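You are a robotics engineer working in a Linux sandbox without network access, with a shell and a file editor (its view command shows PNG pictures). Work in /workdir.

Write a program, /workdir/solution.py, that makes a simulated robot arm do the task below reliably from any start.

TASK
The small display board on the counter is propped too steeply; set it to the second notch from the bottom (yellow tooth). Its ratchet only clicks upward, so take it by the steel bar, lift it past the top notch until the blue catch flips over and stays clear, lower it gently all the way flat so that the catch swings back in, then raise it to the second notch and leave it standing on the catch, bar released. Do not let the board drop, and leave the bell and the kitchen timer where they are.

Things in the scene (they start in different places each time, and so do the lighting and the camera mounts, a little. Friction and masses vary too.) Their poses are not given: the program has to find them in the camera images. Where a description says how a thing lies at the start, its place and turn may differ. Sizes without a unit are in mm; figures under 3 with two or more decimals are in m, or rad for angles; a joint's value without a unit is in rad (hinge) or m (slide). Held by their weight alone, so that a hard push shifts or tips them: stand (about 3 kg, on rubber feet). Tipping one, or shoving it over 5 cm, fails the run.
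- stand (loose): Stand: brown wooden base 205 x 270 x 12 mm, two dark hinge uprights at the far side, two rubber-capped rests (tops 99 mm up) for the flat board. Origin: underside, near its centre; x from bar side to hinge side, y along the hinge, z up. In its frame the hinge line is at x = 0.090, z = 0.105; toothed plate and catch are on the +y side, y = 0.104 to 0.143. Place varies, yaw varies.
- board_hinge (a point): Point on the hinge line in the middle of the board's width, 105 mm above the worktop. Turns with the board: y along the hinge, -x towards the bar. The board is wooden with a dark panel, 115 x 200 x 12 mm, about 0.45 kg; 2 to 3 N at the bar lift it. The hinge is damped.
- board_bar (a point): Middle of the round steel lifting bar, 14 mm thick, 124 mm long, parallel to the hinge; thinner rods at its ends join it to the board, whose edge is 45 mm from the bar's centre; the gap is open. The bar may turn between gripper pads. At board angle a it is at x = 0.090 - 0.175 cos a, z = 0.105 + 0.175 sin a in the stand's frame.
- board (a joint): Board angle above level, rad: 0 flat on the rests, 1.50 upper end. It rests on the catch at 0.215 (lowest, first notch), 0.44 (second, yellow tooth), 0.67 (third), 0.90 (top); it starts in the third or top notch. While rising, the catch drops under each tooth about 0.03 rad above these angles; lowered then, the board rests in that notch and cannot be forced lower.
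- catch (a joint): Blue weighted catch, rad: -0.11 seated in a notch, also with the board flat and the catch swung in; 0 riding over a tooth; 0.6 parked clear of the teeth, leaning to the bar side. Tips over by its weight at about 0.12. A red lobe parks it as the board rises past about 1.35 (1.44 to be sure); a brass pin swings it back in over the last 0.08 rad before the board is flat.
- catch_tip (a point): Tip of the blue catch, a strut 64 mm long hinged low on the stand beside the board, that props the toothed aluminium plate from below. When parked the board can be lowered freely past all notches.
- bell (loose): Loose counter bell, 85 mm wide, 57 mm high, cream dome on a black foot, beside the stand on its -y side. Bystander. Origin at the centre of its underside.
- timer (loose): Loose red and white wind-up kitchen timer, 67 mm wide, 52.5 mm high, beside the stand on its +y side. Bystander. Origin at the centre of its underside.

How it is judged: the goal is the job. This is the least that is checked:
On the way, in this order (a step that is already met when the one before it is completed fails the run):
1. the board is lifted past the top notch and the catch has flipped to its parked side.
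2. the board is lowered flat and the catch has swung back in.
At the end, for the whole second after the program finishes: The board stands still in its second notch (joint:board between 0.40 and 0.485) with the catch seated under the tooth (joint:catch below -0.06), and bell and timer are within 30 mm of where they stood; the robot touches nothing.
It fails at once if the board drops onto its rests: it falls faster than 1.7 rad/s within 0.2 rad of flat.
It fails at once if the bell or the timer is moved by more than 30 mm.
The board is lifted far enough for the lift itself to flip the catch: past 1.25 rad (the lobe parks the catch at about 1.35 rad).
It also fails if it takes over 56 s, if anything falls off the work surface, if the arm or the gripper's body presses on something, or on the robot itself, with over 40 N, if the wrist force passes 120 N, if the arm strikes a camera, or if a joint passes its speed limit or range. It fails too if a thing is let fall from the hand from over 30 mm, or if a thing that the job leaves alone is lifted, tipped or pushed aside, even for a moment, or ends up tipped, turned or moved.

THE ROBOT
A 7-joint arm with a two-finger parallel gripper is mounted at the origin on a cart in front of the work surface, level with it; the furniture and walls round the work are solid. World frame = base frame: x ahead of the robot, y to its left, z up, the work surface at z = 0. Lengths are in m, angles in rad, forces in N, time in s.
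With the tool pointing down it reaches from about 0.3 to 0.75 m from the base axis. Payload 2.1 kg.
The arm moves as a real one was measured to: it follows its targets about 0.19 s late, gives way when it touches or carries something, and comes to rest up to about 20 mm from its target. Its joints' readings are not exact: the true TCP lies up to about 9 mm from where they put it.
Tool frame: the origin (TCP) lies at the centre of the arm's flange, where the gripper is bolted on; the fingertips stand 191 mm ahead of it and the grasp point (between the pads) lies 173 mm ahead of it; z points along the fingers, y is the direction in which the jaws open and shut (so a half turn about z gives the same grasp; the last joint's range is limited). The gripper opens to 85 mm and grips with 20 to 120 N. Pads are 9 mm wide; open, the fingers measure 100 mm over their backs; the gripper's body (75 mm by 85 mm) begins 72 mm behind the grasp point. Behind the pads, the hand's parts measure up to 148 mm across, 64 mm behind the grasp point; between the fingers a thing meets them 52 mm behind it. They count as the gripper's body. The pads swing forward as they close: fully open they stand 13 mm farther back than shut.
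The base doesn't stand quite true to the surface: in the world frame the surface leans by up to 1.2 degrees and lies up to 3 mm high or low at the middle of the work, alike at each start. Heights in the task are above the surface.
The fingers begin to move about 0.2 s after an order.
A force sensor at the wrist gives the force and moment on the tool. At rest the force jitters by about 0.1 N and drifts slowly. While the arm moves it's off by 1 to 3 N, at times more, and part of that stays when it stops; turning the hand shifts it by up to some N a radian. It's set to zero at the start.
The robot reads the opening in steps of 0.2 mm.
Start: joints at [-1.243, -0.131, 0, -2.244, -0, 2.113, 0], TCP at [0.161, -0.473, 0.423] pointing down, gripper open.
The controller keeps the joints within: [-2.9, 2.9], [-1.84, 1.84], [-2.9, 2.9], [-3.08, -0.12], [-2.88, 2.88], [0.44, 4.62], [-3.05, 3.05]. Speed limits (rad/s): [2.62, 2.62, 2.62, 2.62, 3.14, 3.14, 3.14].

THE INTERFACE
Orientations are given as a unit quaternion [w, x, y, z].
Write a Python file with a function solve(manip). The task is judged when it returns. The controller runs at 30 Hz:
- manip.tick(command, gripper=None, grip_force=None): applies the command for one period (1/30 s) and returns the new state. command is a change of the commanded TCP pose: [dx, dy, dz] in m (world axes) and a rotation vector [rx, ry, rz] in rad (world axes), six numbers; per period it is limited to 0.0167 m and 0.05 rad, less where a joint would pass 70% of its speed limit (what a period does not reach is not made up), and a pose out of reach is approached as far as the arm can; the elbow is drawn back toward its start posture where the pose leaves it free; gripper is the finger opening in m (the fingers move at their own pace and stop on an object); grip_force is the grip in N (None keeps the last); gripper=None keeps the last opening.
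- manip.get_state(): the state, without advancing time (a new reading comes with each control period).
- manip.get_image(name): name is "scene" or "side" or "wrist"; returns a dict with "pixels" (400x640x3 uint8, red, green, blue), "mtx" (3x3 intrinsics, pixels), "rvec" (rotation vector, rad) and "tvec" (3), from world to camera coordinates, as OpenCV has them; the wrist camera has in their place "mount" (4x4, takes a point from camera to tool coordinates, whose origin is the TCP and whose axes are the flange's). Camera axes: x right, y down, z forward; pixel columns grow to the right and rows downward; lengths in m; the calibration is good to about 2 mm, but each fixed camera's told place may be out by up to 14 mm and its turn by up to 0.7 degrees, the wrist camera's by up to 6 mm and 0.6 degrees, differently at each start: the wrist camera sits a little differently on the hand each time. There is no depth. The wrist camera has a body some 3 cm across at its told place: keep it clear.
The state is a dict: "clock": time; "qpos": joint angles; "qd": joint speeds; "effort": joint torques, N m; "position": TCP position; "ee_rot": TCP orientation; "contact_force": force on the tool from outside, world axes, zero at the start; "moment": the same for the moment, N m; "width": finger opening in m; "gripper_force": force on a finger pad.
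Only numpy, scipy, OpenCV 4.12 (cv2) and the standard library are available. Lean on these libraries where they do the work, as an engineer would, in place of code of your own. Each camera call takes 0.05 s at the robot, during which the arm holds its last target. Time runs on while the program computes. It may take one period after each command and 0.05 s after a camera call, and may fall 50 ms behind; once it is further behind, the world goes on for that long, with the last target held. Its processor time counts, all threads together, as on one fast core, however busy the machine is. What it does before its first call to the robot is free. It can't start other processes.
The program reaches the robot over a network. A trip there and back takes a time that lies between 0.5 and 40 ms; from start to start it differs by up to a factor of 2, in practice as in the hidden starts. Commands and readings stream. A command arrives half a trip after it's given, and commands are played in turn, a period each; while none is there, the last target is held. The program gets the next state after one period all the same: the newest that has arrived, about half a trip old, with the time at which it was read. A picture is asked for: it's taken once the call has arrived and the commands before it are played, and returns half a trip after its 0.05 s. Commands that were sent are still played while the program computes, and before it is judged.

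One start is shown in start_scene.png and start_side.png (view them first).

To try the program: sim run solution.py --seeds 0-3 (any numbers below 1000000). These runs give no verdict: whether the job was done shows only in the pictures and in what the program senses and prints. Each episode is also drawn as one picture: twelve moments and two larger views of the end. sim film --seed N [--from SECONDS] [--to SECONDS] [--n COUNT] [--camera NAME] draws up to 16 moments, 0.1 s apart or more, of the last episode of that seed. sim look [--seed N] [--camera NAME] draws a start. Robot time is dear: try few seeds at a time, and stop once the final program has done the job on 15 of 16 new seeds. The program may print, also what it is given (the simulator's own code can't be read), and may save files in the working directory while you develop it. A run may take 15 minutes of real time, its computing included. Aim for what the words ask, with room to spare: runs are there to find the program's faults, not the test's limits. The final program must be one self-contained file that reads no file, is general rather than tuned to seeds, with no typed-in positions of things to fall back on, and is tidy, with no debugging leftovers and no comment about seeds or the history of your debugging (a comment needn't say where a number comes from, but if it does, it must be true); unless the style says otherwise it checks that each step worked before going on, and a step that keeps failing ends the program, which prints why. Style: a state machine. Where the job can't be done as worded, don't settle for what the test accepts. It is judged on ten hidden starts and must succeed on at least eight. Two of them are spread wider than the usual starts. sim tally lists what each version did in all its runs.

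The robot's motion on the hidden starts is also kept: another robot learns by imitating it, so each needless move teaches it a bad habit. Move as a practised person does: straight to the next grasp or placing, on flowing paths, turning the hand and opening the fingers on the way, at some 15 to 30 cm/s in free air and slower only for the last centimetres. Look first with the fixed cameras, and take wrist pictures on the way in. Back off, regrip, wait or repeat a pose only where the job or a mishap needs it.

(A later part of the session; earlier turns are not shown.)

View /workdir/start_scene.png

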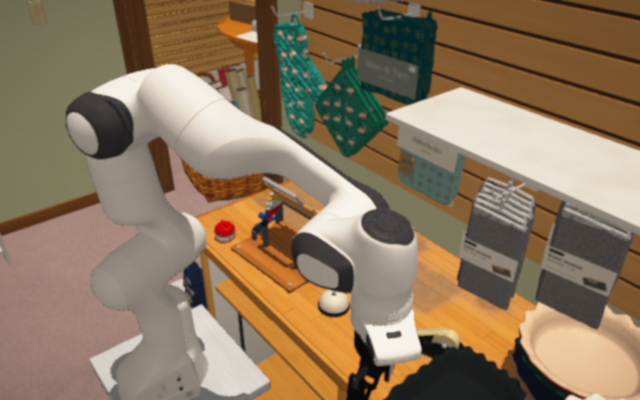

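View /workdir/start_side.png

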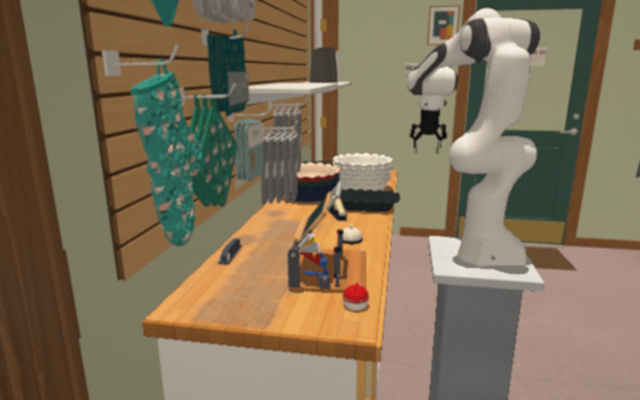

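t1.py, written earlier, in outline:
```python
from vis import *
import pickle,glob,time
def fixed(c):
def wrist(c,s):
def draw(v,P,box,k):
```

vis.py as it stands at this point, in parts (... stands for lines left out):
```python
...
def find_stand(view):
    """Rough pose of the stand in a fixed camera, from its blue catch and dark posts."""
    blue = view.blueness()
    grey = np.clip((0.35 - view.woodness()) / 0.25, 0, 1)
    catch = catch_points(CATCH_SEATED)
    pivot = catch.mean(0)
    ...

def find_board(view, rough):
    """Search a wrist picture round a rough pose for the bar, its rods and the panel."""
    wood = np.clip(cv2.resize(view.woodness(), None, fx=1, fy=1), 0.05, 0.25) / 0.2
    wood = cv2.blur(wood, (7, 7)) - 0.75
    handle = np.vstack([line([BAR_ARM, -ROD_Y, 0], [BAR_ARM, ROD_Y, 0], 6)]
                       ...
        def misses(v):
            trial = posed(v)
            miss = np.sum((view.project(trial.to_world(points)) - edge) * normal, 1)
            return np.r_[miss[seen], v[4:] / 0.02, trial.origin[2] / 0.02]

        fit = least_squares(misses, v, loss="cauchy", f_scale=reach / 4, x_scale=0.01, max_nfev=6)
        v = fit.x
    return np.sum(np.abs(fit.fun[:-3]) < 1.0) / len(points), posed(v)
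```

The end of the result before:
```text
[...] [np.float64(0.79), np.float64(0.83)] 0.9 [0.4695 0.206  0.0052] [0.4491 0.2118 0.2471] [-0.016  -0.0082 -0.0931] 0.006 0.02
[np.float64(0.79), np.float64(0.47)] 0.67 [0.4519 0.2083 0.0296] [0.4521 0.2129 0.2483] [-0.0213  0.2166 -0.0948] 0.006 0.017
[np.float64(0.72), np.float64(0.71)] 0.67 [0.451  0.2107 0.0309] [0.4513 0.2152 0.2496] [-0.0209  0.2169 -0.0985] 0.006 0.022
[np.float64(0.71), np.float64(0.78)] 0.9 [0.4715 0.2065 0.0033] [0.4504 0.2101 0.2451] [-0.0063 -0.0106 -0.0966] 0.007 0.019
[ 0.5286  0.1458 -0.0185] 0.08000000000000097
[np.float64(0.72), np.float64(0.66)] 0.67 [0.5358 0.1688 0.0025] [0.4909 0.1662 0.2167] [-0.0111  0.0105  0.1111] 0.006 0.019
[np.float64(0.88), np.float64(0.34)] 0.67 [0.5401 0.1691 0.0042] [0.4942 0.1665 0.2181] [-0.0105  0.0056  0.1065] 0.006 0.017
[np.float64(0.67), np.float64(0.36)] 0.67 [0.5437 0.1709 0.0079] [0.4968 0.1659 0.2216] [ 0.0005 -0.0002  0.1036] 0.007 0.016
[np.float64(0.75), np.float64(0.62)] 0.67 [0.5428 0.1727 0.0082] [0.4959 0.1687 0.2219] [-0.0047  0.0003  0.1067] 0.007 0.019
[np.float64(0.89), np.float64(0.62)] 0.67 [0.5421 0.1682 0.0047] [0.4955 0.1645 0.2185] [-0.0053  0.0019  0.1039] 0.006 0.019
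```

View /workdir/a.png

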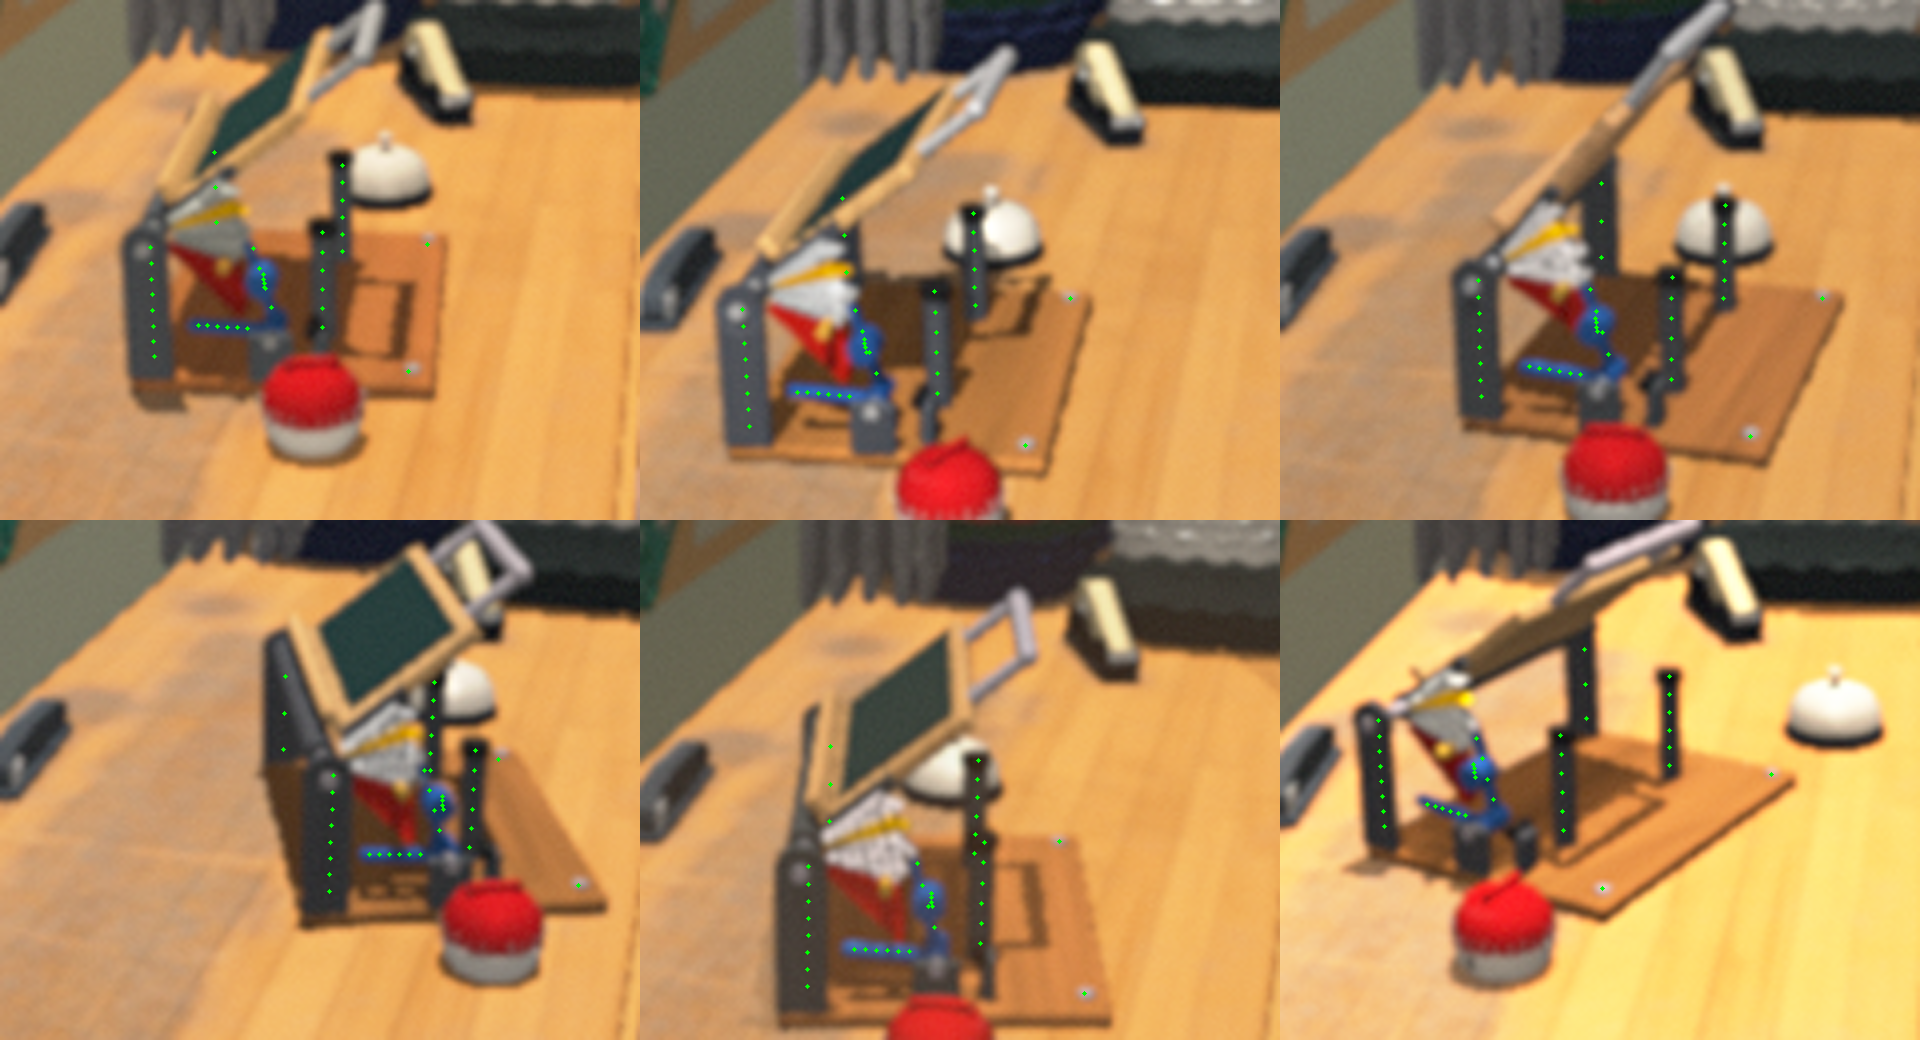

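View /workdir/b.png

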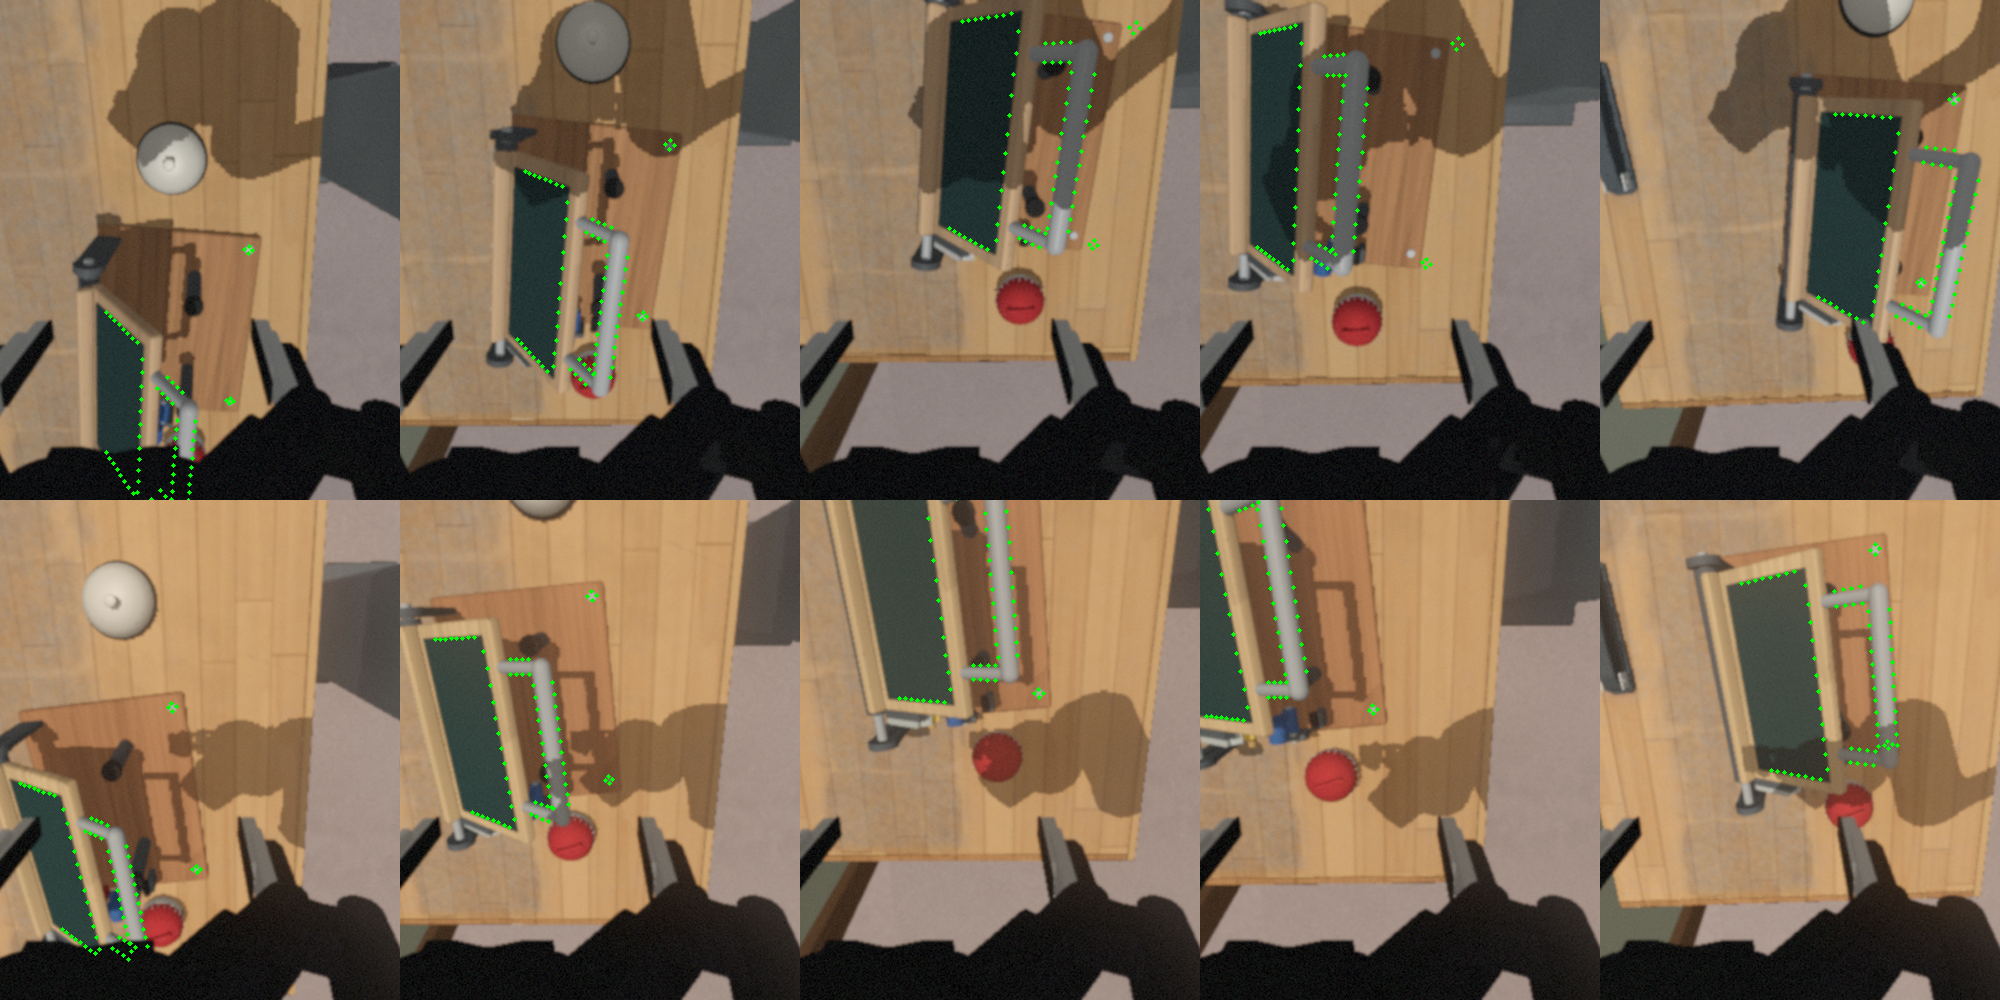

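```bash
cd /workdir; python3 - <<'E'
s=open('vis.py').read()
s=s.replace('''            return np.r_[miss[seen], v[4:] / 0.02, trial.origin[2] / 0.02]

        fit = least_squares(misses, v, loss="cauchy", f_scale=reach / 4, x_scale=0.01, max_nfev=6)''','''            soft = reach / 6
            return np.r_[soft * np.arcsinh(miss[seen] / soft), v[4:] / 0.015, trial.origin[2] / 0.015]

        fit = least_squares(misses, v, x_scale=0.01, max_nfev=8)''')
s=s.replace("np.abs(fit.fun[:-3]) < 1.0","np.abs(fit.fun[:-3]) < 0.75").replace("cv2.resize(view.woodness(), None, fx=1, fy=1)","view.woodness()")
open('vis.py','w').write(s)
E
python3 t1.py | tail -12
cat > mot.py <<'E'


# ------------------------------------------------------------------ the arm
PERIOD = 1 / 30
LAG_TICKS = 6
GRASP_DEPTH = 0.173
GRIP_FORCE = 25.0
CLEAR_OPENING = 0.050


class Failure(Exception):
    """A step of the job cannot be completed."""


def tool_rotation(state):
    return Rotation.from_quat(np.roll(state["ee_rot"], -1))


def pointing_down(heading):
    return Rotation.from_euler("xz", [np.pi, heading])


def next_speed(speed, top, distance, accel, brake, final=0.0):
    """One period of a speed profile that arrives at `final` speed after `distance`."""
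    return min(speed + accel * PERIOD, top, np.sqrt(final ** 2 + 2 * brake * max(distance, 0.0)))


class Arm:
    """Steers the grasp point, tool down, and trims away the arm's standing error."""

    def __init__(self, manip):
        self.manip = manip
        self.state = manip.get_state()
        x_axis = tool_rotation(self.state).apply(EX)
        self.heading = self.heading_goal = np.arctan2(x_axis[1], x_axis[0])
        self.turn_rate = 0.0
        self.sent = self.point
        self.targets = deque([self.point] * LAG_TICKS, maxlen=LAG_TICKS)
        self.trim = np.zeros(3)
        self.forces = deque([np.array(self.state["contact_force"])], maxlen=4)
        self.force_zero = np.zeros(3)
        self.opening = None

    @property
    def point(self):
        return self.state["position"] + tool_rotation(self.state).apply(EZ * GRASP_DEPTH)

    @property
    def target(self):
        return self.targets[-1]

    @property
    def error(self):
        """How far the grasp point is from where it should be by now."""
        return self.targets[0] - self.point

    @property
    def force(self):
        return np.mean(self.forces, axis=0) - self.force_zero

    def zero_force(self):
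        self.force_zero = np.mean(self.forces, axis=0)

    def command(self, target):
        """Send one period's command for the grasp point, turning the hand towards its goal."""
        wanted = np.clip(5.0 * (self.heading_goal - self.heading), -1.25, 1.25)
        self.turn_rate += np.clip(wanted - self.turn_rate, -5.0 * PERIOD, 3.0 * PERIOD)
        self.heading += self.turn_rate * PERIOD
        step = target + self.trim - self.sent
        step *= min(1.0, 0.015 / max(np.linalg.norm(step), 1e-9))
        self.sent = self.sent + step
        self.state = self.manip.tick([*step, 0, 0, self.turn_rate * PERIOD], self.opening, GRIP_FORCE)
        self.targets.append(target)
        self.forces.append(np.array(self.state["contact_force"]))

    def move(self, target):
        """One period in free air."""
        speed = np.linalg.norm(target - self.targets[0]) / (LAG_TICKS * PERIOD)
        gain = 2.5 / (1 + (speed / 0.10) ** 2)
        self.trim = np.clip(self.trim + gain * PERIOD * self.error, -0.03, 0.03)
        self.command(target)

    def fixed_view(self, name):
        image = self.manip.get_image(name)
        rot = cv2.Rodrigues(np.array(image["rvec"], float))[0].T
        return View(image["pixels"], np.array(image["mtx"]), rot, -rot @ np.ravel(image["tvec"]))

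    def wrist_view(self):
        image = self.manip.get_image("wrist")
        state = self.manip.get_state()
        tool, mount = tool_rotation(state).as_matrix(), np.array(image["mount"])
        return View(image["pixels"], np.array(image["mtx"]), tool @ mount[:3, :3],
                    state["position"] + tool @ mount[:3, 3])


class Path:
    """A Bezier curve travelled with a smooth speed profile."""

    def __init__(self, controls, top_speed):
        self.points = BPoly(np.array(controls)[:, None], [0, 1])(np.linspace(0, 1, 200))
        self.lengths = np.r_[0, np.cumsum(np.linalg.norm(np.diff(self.points, axis=0), axis=1))]
        self.left = self.lengths[-1]
        self.top_speed = top_speed
        self.speed = 0.0

    def advance(self):
        self.speed = next_speed(self.speed, self.top_speed, self.left, 0.6, 0.16)
        self.left = max(self.left - self.speed * PERIOD, 0.0)
        return np.array([np.interp(self.lengths[-1] - self.left, self.lengths, c) for c in self.points.T])


# ------------------------------------------------------------------ the job
class Job:
    def __init__(self, manip):
        self.arm = Arm(manip)

    def look(self):
        score, self.side_stand = find_stand(self.arm.fixed_view("side"))
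        self.stand = Stand(self.side_stand.origin * [1, 1, 0], self.side_stand.rot)
        print('side',score,self.side_stand.origin,self.side_stand.yaw)
        return self.reach

    def reach(self):
        arm = self.arm
        start, bar = arm.target, self.stand.bar(self.stand.notch)
        arm.heading_goal = self.stand.yaw + np.pi / 2
        path = Path([start, (start + bar) / 2 + [0.04, -0.04, 0.12], bar + 0.17 * EZ, bar + 0.12 * EZ, bar], 0.27)
        shift = eased = np.zeros(3)
        looks = [0.105, 0.03]
        while path.left > 0:
            eased = eased + 0.25 * (self.stand.bar(self.stand.notch) - bar - eased)
            shift = shift + 0.25 * (eased - shift)
            arm.move(path.advance() + shift)
            if looks and path.left < looks[0]:
                view = arm.wrist_view()
                guesses = find_board(view, self.stand) if len(looks) == 2 else [self.stand]
                share, self.stand = max((fit_board(view, g) for g in guesses), key=lambda f: f[0])
                print('wrist',share,self.stand.notch,self.stand.bar(self.stand.notch),Rotation.from_matrix(self.stand.rot).as_euler('xyz'),arm.point)
                arm.heading_goal = self.stand.yaw + np.pi / 2
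                arm.opening = CLEAR_OPENING
                looks.pop(0)
        return self.grip

    def grip(self):
        arm = self.arm
        bar = self.stand.bar(self.stand.notch)
        for _ in range(45):
            arm.move(arm.target + 0.25 * (bar - arm.target))
            if np.linalg.norm(bar - arm.point) < 0.004:
                break
        arm.zero_force()
        arm.opening = 0.0
        for _ in range(45):
            arm.command(bar)
            if arm.state["gripper_force"] > 0.5 * GRIP_FORCE:
                break
        print('grip',arm.state['clock'],arm.state['width'],arm.point-bar,arm.force)
        self.angle = self.stand.notch
        return self.lift

    def hold_at(self, angle):
        arm = self.arm
        radial, lateral, tangent = self.stand.axes(self.stand.angle_of(arm.point))
        for axis in (radial, lateral):
            load = arm.force @ axis
            arm.trim = arm.trim + axis * PERIOD * 0.002 * (load - np.clip(load, -2, 2))
        self.angle = angle
        arm.command(self.stand.bar(angle))
        return arm.force @ tangent

    def swing(self, goal, final=0.0):
        way, speed = np.sign(goal - self.angle), 0.0
        while way * (goal - self.angle) > 1e-6:
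            left = abs(goal - self.angle)
            speed = next_speed(speed, 0.85, left, 2.5, 1.5, final)
            tangent = self.stand.axes(self.angle)[2]
            self.arm.trim = self.arm.trim + tangent * 1.5 * PERIOD * (self.arm.error @ tangent)
            self.hold_at(self.angle + way * min(speed * PERIOD, left))

    def report(self,n):
        a=self.arm
        print(n,round(a.state['clock'],2),self.angle,self.stand.angle_of(a.point),self.stand.axes(self.angle)@a.force,a.trim,catch_angle(a.fixed_view('side'),self.side_stand))
        a.wrist_view()

    def lift(self):
        self.swing(1.43)
        for _ in range(10): self.hold_at(self.angle)
        self.report('top')
        self.swing(0.1,0.2)
        while self.angle>-0.15 and self.hold_at(self.angle-0.2*PERIOD)<7: pass
        self.report('flat')
        self.swing(0.57)
        for _ in range(5): self.hold_at(self.angle)
        self.report('up')
        while self.angle>0.3 and self.hold_at(self.angle-0.2*PERIOD)<6: pass
        self.report('notch')
        arm=self.arm
        arm.opening=CLEAR_OPENING
        for _ in range(20): arm.command(arm.target)
        path=Path([arm.target,arm.target+0.08*EZ],.2)
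        while path.left>0: arm.move(path.advance())
        self.report('end')


def solve(manip):
    state = Job(manip).look
    while state:
        state = state()
E
cat > wrap.py <<'E'

_solve=solve
def solve(manip):
    import pickle,time
    np.set_printoptions(precision=4,suppress=True,linewidth=200)
    L=[];P=[]
    class M:
        def tick(s,c,g=None,f=None):
            r=manip.tick(c,g,f);L.append((np.array(c),g,r));return r
        def get_state(s):return manip.get_state()
        def get_image(s,n):
            a=manip.get_state();r=manip.get_image(n);P.append((n,r,a,manip.get_state(),len(L)));return r
    try:_solve(M())
    finally:
        k=int(abs(np.ravel(P[0][1]['tvec'])[0])*1e6);print('log',k)
        pickle.dump((L,P),open(f'data/r{k}.pkl','wb'))
E
(echo "from collections import deque; from scipy.interpolate import BPoly"; cat vis.py mot.py wrap.py) > dev.py; sim run dev.py --seeds 0-1
```

```text
[ 0.4591  0.2232 -0.0163] -0.09999999999999919
[np.float64(0.32), np.float64(0.51)] 0.9 [ 0.4648  0.2092 -0.0006] [0.4462 0.2138 0.2414] [-0.0123 -0.0004 -0.0848] 0.006 0.028
[np.float64(0.33), np.float64(0.86)] 0.9 [0.4694 0.2065 0.0051] [0.4491 0.2117 0.247 ] [-0.0134 -0.0077 -0.0933] 0.006 0.026
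[np.float64(0.47), np.float64(0.87)] 0.9 [0.4727 0.2085 0.0065] [0.4521 0.2118 0.2484] [-0.0057 -0.0084 -0.0947] 0.007 0.03
[np.float64(0.26), np.float64(0.79)] 0.9 [0.4728 0.2102 0.0075] [0.4513 0.2143 0.2493] [-0.0083 -0.0128 -0.0947] 0.007 0.027
[np.float64(0.66), np.float64(0.82)] 0.9 [0.4713 0.2065 0.0037] [0.4506 0.2101 0.2456] [-0.0065 -0.0092 -0.0971] 0.006 0.027
[ 0.5286  0.1458 -0.0185] 0.08000000000000097
[np.float64(0.74), np.float64(0.34)] 0.67 [0.5359 0.1691 0.0025] [0.4908 0.1663 0.2166] [-0.0103  0.0097  0.1114] 0.007 0.028
[np.float64(0.91), np.float64(0.51)] 0.67 [0.5403 0.1694 0.004 ] [0.4942 0.1664 0.2179] [-0.0092  0.0048  0.1066] 0.006 0.028
[np.float64(0.68), np.float64(0.41)] 0.67 [0.544  0.1713 0.0056] [0.4968 0.1667 0.2192] [-0.0023 -0.0011  0.1068] 0.007 0.026
[np.float64(0.75), np.float64(0.36)] 0.67 [0.5427 0.1728 0.0081] [0.4959 0.1687 0.2218] [-0.0044  0.0008  0.1077] 0.007 0.03
[np.float64(0.91), np.float64(0.5)] 0.67 [0.5424 0.1683 0.0047] [0.4955 0.1645 0.2184] [-0.005   0.0004  0.1036] 0.007 0.028
seed 0: ran (15.41 s, 0.05 s of it while the program computed)
  peaks (forces smoothed over 0.04 s; joint_speed as a share of its limit): {'wrist_N': 10.54, 'joint_speed': 0.25}
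  printed:
    side 1.7859877 [ 0.4591  0.2232 -0.0163] -0.09999999999999919
    wrist 0.881578947368421 0.9 [0.453  0.2258 0.2427] [-0.0046 -0.003  -0.09  ] [0.4141 0.1689 0.3568]
    wrist 0.6578947368421053 0.9 [0.4518 0.2161 0.2419] [-0.0108 -0.0093 -0.0904] [0.4464 0.2296 0.2983]
    grip 5.075 0.012231 [-0.0005  0.0012 -0.0026] [-3.1142 -1.0801  2.4281]
    top 6.41 1.43 1.4765461930506065 [ 2.5012 -1.2503 -2.3508] [ 0.0181 -0.002   0.005 ] (np.float64(0.5999999999999999), np.float32(0.7862472))
    flat 9.16 -0.04666666666666668 -0.002647919243513496 [-0.3007 -0.1039  8.9686] [-0.0101  0.0017 -0.0092] (np.float64(-0.10000000000000003), np.float32(0.838992))
    up 10.58 0.57 0.52923573342594 [-0.9251 -0.0702 -2.2558] [0.0003 0.0013 0.0116] (np.float64(-0.10000000000000003), np.float32(0.85985583))
    notch 12.1 0.2966666666666666 0.43447850194855264 [ 1.8323 -1.139   5.625 ] [0.0021 0.0012 0.0106] (np.float64(-0.10000000000000003), np.float32(0.84753126))
    end 13.95 0.2966666666666666 0.6632141318005745 [ 0.976  -0.5869  0.3315] [-0.0005 -0.0018  0.0119] (np.float64(-0.10000000000000003), np.float32(0.858648))
    log 509509
seed 1: ran (15.52 s, 0.05 s of it while the program computed)
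  peaks (forces smoothed over 0.04 s; joint_speed as a share of its limit): {'wrist_N': 12.29, 'joint_speed': 0.32}
  printed:
    side 1.5056583 [ 0.5286  0.1458 -0.0185] 0.08000000000000097
    wrist 0.8552631578947368 0.67 [0.4957 0.177  0.2127] [-0.0112  0.0084  0.1228] [0.4755 0.0942 0.3582]
    wrist 0.75 0.67 [0.4923 0.172  0.2076] [-0.0133  0.0071  0.1129] [0.4985 0.1749 0.2779]
    grip 4.8833 0.012382 [-0.0046  0.0002 -0.0021] [-5.305  -1.0805  4.5495]
    top 6.48 1.43 1.4820340372962593 [ 2.2186 -1.7424 -4.1858] [0.0212 0.0023 0.0102] (np.float64(0.5999999999999999), np.float32(0.6412152))
    flat 9.24 -0.04666666666666668 0.006504801503419385 [-0.4544  1.6237  8.0339] [-0.0116 -0.0002 -0.0059] (np.float64(-0.10000000000000003), np.float32(0.77679974))
    up 10.67 0.57 0.5287615172264428 [-0.6625  1.3352 -3.6175] [-0.0009  0.0014  0.0138] (np.float64(-0.10000000000000003), np.float32(0.7137297))
    notch 12.19 0.2966666666666666 0.4391833215708517 [4.1744 0.5435 6.152 ] [-0.0004  0.0015  0.0135] (np.float64(-0.15000000000000002), np.float32(0.70359325))
    end 14.05 0.2966666666666666 0.6634494186266434 [ 0.4046 -0.0563  0.197 ] [-0.0019  0.0014  0.0123] (np.float64(-0.10000000000000003), np.float32(0.7044501))
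    log 499973
seed 0 drawn, picture: /workdir/pics/film_10_0.png
seed 1 drawn, picture: /workdir/pics/film_10_1.png
2 run
```

View /workdir/pics/film_10_1.png

```bash
cd /workdir; cat > t2.py <<'E'
from t1 import *
import sys
L,P=pickle.load(open(f'data/r{sys.argv[1]}.pkl','rb'))
def gp(s):return s['position']+Rotation.from_quat(np.roll(s['ee_rot'],-1)).apply([0,0,.173])
c=gp(L[0][2])+np.cumsum([l[0][:3] for l in L],0)
for i in range(int(sys.argv[2]),len(L),int(sys.argv[3])):
    s=L[i][2];print(i,round(s['clock'],2),(gp(s)*1e3).round(1),((c[i]-gp(s))*1e3).round(1),s['contact_force'].round(1),round(s['width'],4),round(s['gripper_force'],1),Rotation.from_quat(np.roll(s['ee_rot'],-1)).apply([0,0,1])[:2].round(3))
for n,r,a,b,i in P:print(n,i,a['clock'],b['clock'],L[min(i,len(L)-1)][2]['clock'])
tile([p[1]['pixels'][...,::-1] for p in P if p[0]=='wrist'],3,'a.png')
E
python3 t2.py 499973 90 3
```

View /workdir/a.png

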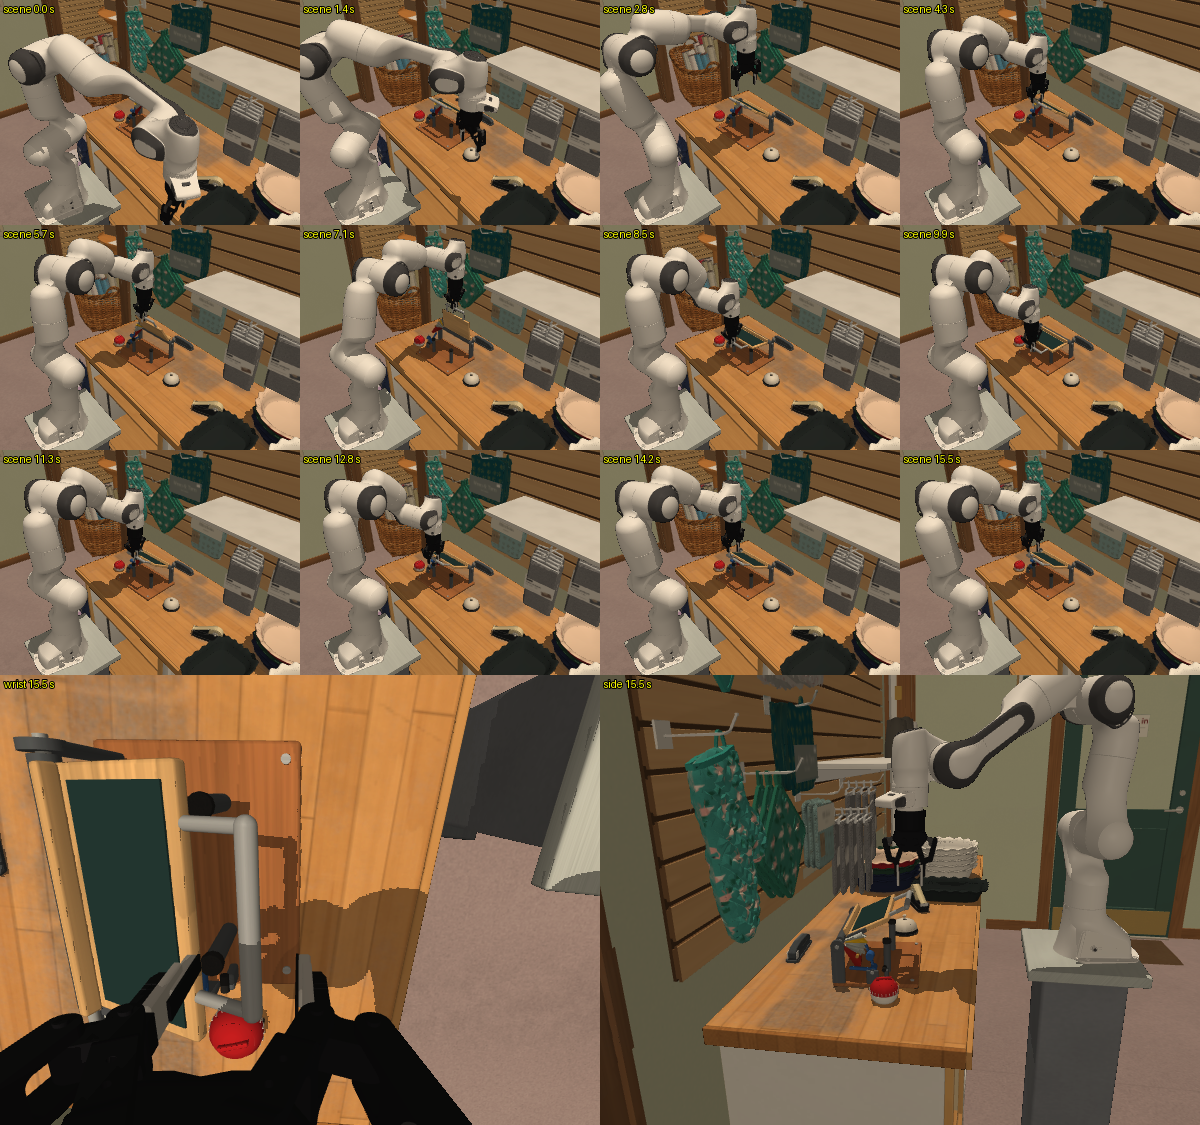

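```text
90 3.23 [491.9 128.2 338.6] [ 12.1  25.6 -23.6] [-3.7  8.  -0.6] 0.0855 0.0 [-0.018  0.016]
93 3.33 [495.8 134.9 331.3] [  6.8  32.7 -38.4] [-5.   6.3  0.2] 0.0849 0.0 [-0.018  0.018]
96 3.43 [499.4 147.8 318.8] [  2.1  28.2 -44.9] [-3.5  6.6  2.1] 0.0708 0.0 [-0.015  0.02 ]
99 3.53 [499.9 163.  299.4] [  0.7  17.6 -41.5] [-7.1  7.9  0.2] 0.0557 0.0 [-0.016  0.02 ]
102 3.63 [498.5 174.9 277.9] [  1.5   7.9 -33.3] [-4.   8.3 -1.4] 0.05 0.0 [-0.02   0.018]
105 3.82 [495.9 184.2 246.9] [  2.9  -2.5 -13.5] [-3.9  8.  -1.4] 0.05 0.0 [-0.028  0.015]
108 3.92 [495.6 184.7 238.7] [  2.2  -5.1 -14.3] [-5.2  8.2 -0.5] 0.05 0.0 [-0.029  0.015]
111 4.02 [495.6 183.1 232.5] [  1.4  -5.6 -15.2] [-4.8  7.9  0.1] 0.05 0.0 [-0.026  0.016]
114 4.12 [494.9 180.6 225.7] [  1.5  -5.  -13.9] [-4.   7.4  0.8] 0.05 0.0 [-0.025  0.015]
117 4.22 [494.  178.  218.9] [  1.9  -4.  -10.9] [-4.4  7.1  0.2] 0.05 0.0 [-0.024  0.015]
120 4.32 [493.1 175.9 212.9] [ 2.5 -3.1 -6.5] [-4.   7.3 -0.1] 0.05 0.0 [-0.024  0.014]
123 4.42 [492.3 174.2 208.4] [ 3.2 -2.1 -2.6] [-4.3  7.3  0.2] 0.05 0.0 [-0.025  0.014]
126 4.52 [491.8 173.1 206.1] [ 3.7 -1.  -0.3] [-4.1  7.5  0.2] 0.05 0.0 [-0.025  0.014]
129 4.62 [491.8 172.5 205.4] [ 3.7 -0.4  0.4] [-4.4  7.5  0.2] 0.0495 0.0 [-0.025  0.014]
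132 4.72 [491.9 172.5 205.4] [ 3.6 -0.4  0.4] [-4.5  7.7  0.2] 0.0353 0.0 [-0.025  0.014]
135 4.82 [491.9 172.7 205.5] [ 3.6 -0.6  0.3] [-12.    6.6   7.8] 0.0204 4.6 [-0.024  0.014]
138 4.92 [488.  172.3 205.7] [ 7.7 -0.1  0.9] [-6.8  6.5  1.6] 0.0124 26.7 [-0.032  0.008]
141 5.02 [487.9 172.2 205.6] [10.4  0.3  5.2] [-6.8  7.2  1.7] 0.0124 26.7 [-0.032  0.008]
144 5.12 [488.  172.1 205.6] [16.4  1.1 12.4] [-6.8  7.6  1.8] 0.0124 26.7 [-0.032  0.008]
147 5.22 [488.6 172.3 206.3] [25.6  2.2 21.9] [-9.5  7.2  1.2] 0.0124 26.7 [-0.031  0.009]
150 5.32 [491.  172.5 209.4] [35.6  3.6 29.8] [-9.1  6.9 -1.6] 0.0124 26.4 [-0.027  0.01 ]
153 5.42 [497.2 173.1 216.7] [43.7  4.8 32.9] [-8.1  6.9 -4.1] 0.0124 26.1 [-0.023  0.012]
156 5.52 [507.2 173.9 227.2] [49.3  5.8 31.6] [-8.   7.2 -2.2] 0.0124 25.8 [-0.019  0.012]
159 5.62 [520.5 175.1 238.9] [52.2  6.6 27.7] [-8.2  7.8 -2. ] 0.0124 25.5 [-0.015  0.013]
162 5.72 [535.6 176.5 249.8] [53.2  7.1 23. ] [-8.5  6.9 -2.4] 0.0124 25.2 [-0.013  0.013]
165 5.82 [551.5 177.9 258.9] [51.   7.3 17.9] [-8.4  6.8 -1.5] 0.0124 24.9 [-0.012  0.014]
168 5.92 [567.6 179.3 266.1] [45.8  7.2 13.2] [-8.3  7.  -0.5] 0.0124 24.6 [-0.011  0.014]
171 6.02 [582.5 180.6 271.1] [38.6  6.8  9.5] [-7.1  7.   0. ] 0.0124 24.3 [-0.011  0.014]
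174 6.12 [595.2 181.7 274.2] [30.   6.1  7.1] [-6.9  6.7  2.2] 0.0124 24.5 [-0.011  0.014]
177 6.22 [605.2 182.7 276.1] [20.6  5.2  5.3] [-6.8  6.6  3.3] 0.0122 24.4 [-0.011  0.014]
180 6.32 [611.9 183.3 276.9] [13.9  4.6  4.6] [-6.9  5.6  2.8] 0.0122 24.5 [-0.011  0.014]
183 6.42 [613.6 183.4 277.2] [12.2  4.5  4.4] [-8.2  5.   1.8] 0.0122 24.3 [-0.016  0.013]
186 6.67 [613.6 183.3 277.2] [11.3  4.5  4.3] [-8.1  5.2  1.3] 0.0122 24.3 [-0.018  0.009]
189 6.78 [613.6 183.4 277.2] [5.6 3.7 3.5] [-8.1  5.4  1.6] 0.0122 24.3 [-0.018  0.009]
192 6.88 [613.5 183.4 277.1] [-4.3  2.6  1.6] [-8.1  5.2  2.2] 0.0122 24.4 [-0.018  0.008]
195 6.97 [613.4 183.5 277.1] [-18.7   0.8  -1.9] [-6.7  5.   4. ] 0.0122 24.5 [-0.018  0.007]
198 7.08 [610.7 183.1 276.8] [-32.8  -0.9  -7.1] [-4.3  5.8  5.5] 0.0122 24.6 [-0.02   0.005]
201 7.17 [604.  182.6 276.1] [-43.3  -2.3 -13.4] [-4.2  6.1  5.6] 0.0122 24.7 [-0.018  0.003]
204 7.28 [593.7 181.7 274.4] [-50.6  -3.5 -20.6] [-3.   4.7  6.2] 0.0122 24.8 [-0.011  0.002]
207 7.38 [580.4 180.5 271.1] [-54.4  -4.5 -27.8] [-4.6  6.   7.4] 0.0122 25.0 [-0.004 -0.   ]
210 7.47 [563.4 178.9 265. ] [-53.6  -5.1 -33.4] [-4.8  6.5 10.2] 0.0122 25.6 [-0.002 -0.004]
213 7.58 [544.3 177.3 255.6] [-49.4  -5.2 -36.5] [-6.9  6.4  7.9] 0.0122 26.0 [-0.004 -0.007]
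216 7.67 [524.9 175.5 243. ] [-43.2  -5.1 -36.8] [-6.2  5.4  5.7] 0.0122 26.3 [-0.009 -0.008]
219 7.78 [506.9 173.9 227.7] [-36.3  -5.  -34.9] [-6.6  6.9  4.8] 0.0122 26.6 [-0.014 -0.009]
222 7.88 [491.7 172.6 211. ] [-30.3  -4.9 -31.6] [-6.2  8.8  2.3] 0.0122 26.9 [-0.016 -0.009]
225 7.97 [479.6 171.6 194.3] [-25.5  -4.9 -28.3] [-4.3  9.5  1.9] 0.0122 27.3 [-0.015 -0.008]
228 8.07 [470.3 170.8 178.5] [-21.8  -4.9 -26.1] [-5.  10.1  0.6] 0.0122 27.3 [-0.013 -0.007]
231 8.18 [463.5 170.3 164.7] [-19.1  -5.  -25.3] [-1.7 10.4 -0.3] 0.0122 26.8 [-0.007 -0.004]
234 8.28 [459.1 170.  153.3] [-17.1  -5.  -25. ] [-0.6 11.1 -1.5] 0.0122 26.5 [ 0.004 -0.   ]
237 8.38 [455.9 169.9 143.1] [-15.   -4.9 -23.9] [ 0.3 11.1 -0.3] 0.0122 26.3 [0.012 0.004]
240 8.47 [453.6 169.7 133.4] [-13.   -4.6 -20.9] [ 0.3 11.2 -0.9] 0.0122 26.2 [0.016 0.006]
243 8.57 [452.  169.7 124.8] [-11.2  -4.5 -16.1] [ 0.8 11.2 -1.3] 0.0122 26.0 [0.017 0.007]
246 8.68 [451.1 169.7 117.9] [-10.   -4.2 -12.8] [-0.4 10.7 -1.2] 0.0122 25.9 [0.016 0.008]
249 8.78 [450.6 169.7 113.1] [ -9.3  -4.  -11.5] [-0.2 10.7 -0.7] 0.0122 25.7 [0.014 0.008]
252 8.88 [450.4 169.7 109.6] [ -8.7  -3.9 -11.6] [-0.8 10.3 -0.2] 0.0122 25.7 [0.012 0.008]
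255 8.97 [450.2 169.7 106.6] [ -8.3  -3.9 -12.1] [-1.3 10.3 -0.4] 0.0122 25.6 [0.011 0.008]
258 9.07 [450.1 169.7 103.6] [ -7.9  -3.8 -12.6] [-1.2 10.2 -0.1] 0.0122 25.5 [0.011 0.008]
261 9.18 [450.1 169.8 100.4] [ -7.5  -3.9 -12.9] [-5.1  9.1 13.3] 0.0122 26.8 [0.011 0.009]
264 9.43 [450.1 169.7 100.4] [ -7.4  -3.8 -14.9] [-4.7  9.3  9.6] 0.0122 26.3 [0.011 0.008]
267 9.53 [450.1 169.7 100.4] [ -7.5  -3.8 -11.4] [-4.9  9.1  9.7] 0.0122 26.3 [0.011 0.008]
270 9.63 [450.  169.7 100.3] [-7.4 -3.7 -3.9] [-4.6  9.3  9.6] 0.0122 26.3 [0.011 0.008]
273 9.73 [450.1 169.8 100.5] [-6.5 -3.4  8.1] [-4.3  9.3  6.3] 0.0122 26.0 [0.011 0.008]
276 9.83 [450.3 169.8 100.8] [-4.4 -3.  22.7] [-3.6  9.5 -0.2] 0.0122 25.5 [0.012 0.009]
279 9.93 [450.3 169.7 102.1] [-0.5 -2.3 37.6] [-2.8 10.1 -2.6] 0.0122 25.4 [0.012 0.008]
282 10.03 [450.6 169.7 108.6] [ 5.1 -1.3 48.6] [-3.5  9.6 -3.9] 0.0122 25.3 [0.007 0.006]
285 10.13 [451.6 169.7 120.7] [10.8 -0.3 52.8] [-3.9  9.6 -4.5] 0.0122 25.2 [-0.001  0.002]
288 10.23 [454.  169.7 136.1] [15.1  0.7 50.8] [-5.3  9.4 -3.1] 0.0122 25.0 [-0.008 -0.002]
291 10.33 [458.2 170.  152.7] [16.9  1.3 44.7] [-5.2  8.4 -4.2] 0.0122 24.7 [-0.011 -0.004]
294 10.43 [463.4 170.3 167.8] [16.1  1.6 36.7] [-6.   9.  -2.7] 0.0122 24.4 [-0.011 -0.005]
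297 10.53 [468.6 170.7 180. ] [12.6  1.4 27.3] [-6.   8.4 -3.8] 0.0122 24.3 [-0.01  -0.004]
300 10.63 [472.8 171.  188.2] [ 8.5  1.1 19.1] [-5.7  8.6 -3.6] 0.0122 24.3 [-0.011 -0.004]
303 10.89 [475.5 171.2 193.1] [ 4.5  0.7 12.2] [-5.9  8.7 -3.3] 0.0122 24.3 [-0.01  -0.004]
306 10.99 [475.5 171.2 193.1] [2.7 0.5 9.2] [-5.6  8.5 -3.3] 0.0122 24.3 [-0.01  -0.004]
309 11.09 [475.5 171.2 193.2] [0.9 0.2 6.2] [-5.7  8.3 -3.3] 0.0122 24.3 [-0.01  -0.004]
312 11.19 [475.2 171.2 192.9] [-0.5  0.   3.4] [-4.   9.1 -3.7] 0.0122 24.3 [-0.011 -0.004]
315 11.29 [474.6 171.1 191.9] [-1.5 -0.1  1.2] [-2.6  9.4 -4.1] 0.0122 24.3 [-0.013 -0.005]
318 11.39 [473.7 171.  190.3] [-1.8 -0.2 -0.4] [-2.2  9.3 -4.1] 0.0122 24.3 [-0.016 -0.006]
321 11.49 [472.5 171.  188.2] [-1.8 -0.3 -1.7] [-2.9  9.2 -3.3] 0.0122 24.4 [-0.017 -0.006]
324 11.59 [471.3 170.8 185.9] [-1.9 -0.4 -2.7] [-3.9  9.3 -2.3] 0.0122 24.5 [-0.017 -0.006]
327 11.69 [470.  170.7 183.5] [-2.  -0.5 -3.4] [-4.1  9.1 -2.2] 0.0122 24.5 [-0.016 -0.006]
330 11.79 [468.8 170.6 180.9] [-2.  -0.6 -4.1] [-3.8  9.3 -1.3] 0.0122 24.6 [-0.016 -0.006]
333 11.89 [467.6 170.5 178.4] [-2.1 -0.6 -4.8] [-4.3  9.4  0.3] 0.0122 24.7 [-0.015 -0.005]
336 11.99 [466.9 170.5 176.8] [-2.6 -0.8 -6.5] [-5.5  8.   4.4] 0.0122 25.1 [-0.014 -0.005]
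339 12.09 [466.7 170.5 176.3] [-3.7 -1.  -9.3] [-6.1  8.   6.1] 0.0122 25.2 [-0.013 -0.005]
342 12.19 [466.4 170.5 175.6] [ -4.8  -1.2 -11.8] [-7.   8.   8.5] 0.0122 25.4 [-0.013 -0.005]
345 12.45 [466.1 170.5 175.1] [ -4.5  -1.2 -11.2] [-6.3  7.8  9.7] 0.0122 25.5 [-0.005 -0.002]
348 12.55 [466.1 170.5 175. ] [ -4.5  -1.2 -11.2] [-6.3  7.9  9.7] 0.0122 25.5 [-0.004 -0.002]
351 12.65 [465.1 169.8 173.5] [-3.5 -0.5 -9.6] [-4.   7.9  1.6] 0.0219 0.0 [-0.006 -0.002]
354 12.75 [461.6 167.8 168.3] [ 0.   1.5 -4.5] [-5.2  6.8  0.6] 0.037 0.0 [-0.013 -0.005]
357 12.85 [459.4 166.4 164.7] [ 2.2  2.9 -0.8] [-4.3  7.8 -0.1] 0.0497 0.0 [-0.017 -0.006]
360 12.95 [458.8 166.1 163.5] [2.8 3.3 0.3] [-4.4  7.8  0.4] 0.05 0.0 [-0.018 -0.006]
363 13.05 [458.9 166.1 163.6] [ 3.   3.3 -0.1] [-4.5  7.6  0.4] 0.05 0.0 [-0.018 -0.006]
366 13.15 [459.  166.2 163.6] [3.6 3.6 2.7] [-4.5  7.7  0.2] 0.05 0.0 [-0.017 -0.006]
369 13.25 [459.  166.4 163.6] [ 4.1  3.7 12.5] [-4.3  7.7  0.3] 0.05 0.0 [-0.017 -0.006]
372 13.35 [459.1 166.5 163.8] [ 4.3  3.8 24.8] [-4.4  7.6 -0.3] 0.05 0.0 [-0.017 -0.006]
375 13.45 [461.4 167.5 166.7] [ 2.3  2.9 33.7] [-4.9  6.8 -0.5] 0.05 0.0 [-0.01  -0.004]
378 13.55 [464.3 168.5 174.5] [-0.7  1.8 37.1] [-4.7  7.9 -0.1] 0.05 0.0 [-0.004 -0.001]
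381 13.65 [465.9 169.1 185.9] [-2.6  1.1 35.8] [-3.7  7.6 -0.8] 0.05 0.0 [-0.001 -0.001]
384 13.75 [466.6 169.3 198.7] [-4.   0.7 31.5] [-3.5  7.2  0.5] 0.05 0.0 [0.002 0.   ]
387 13.85 [466.6 169.3 210.8] [-4.8  0.5 25.9] [-4.   8.  -0.8] 0.05 0.0 [0.004 0.001]
390 13.95 [465.9 169.  220.7] [-5.   0.5 20.2] [-5.   8.   0.3] 0.05 0.0 [0.006 0.001]
393 14.05 [465.  168.7 228. ] [-4.9  0.5 14.7] [-4.4  7.1  0.9] 0.05 0.0 [0.007 0.001]
side 0 0.0 0.0667 0.1
wrist 87 2.9667 3.05 3.1333
wrist 103 3.6333 3.7167 3.75
side 186 6.4833 6.5667 6.675
wrist 186 6.5667 6.6417 6.675
side 264 9.2417 9.325 9.4333
wrist 264 9.325 9.4 9.4333
side 302 10.6667 10.75 10.8583
wrist 302 10.75 10.825 10.8583
side 343 12.1917 12.275 12.3833
wrist 343 12.275 12.35 12.3833
side 394 14.05 14.1333 14.05
wrist 394 14.1333 14.2083 14.05
```

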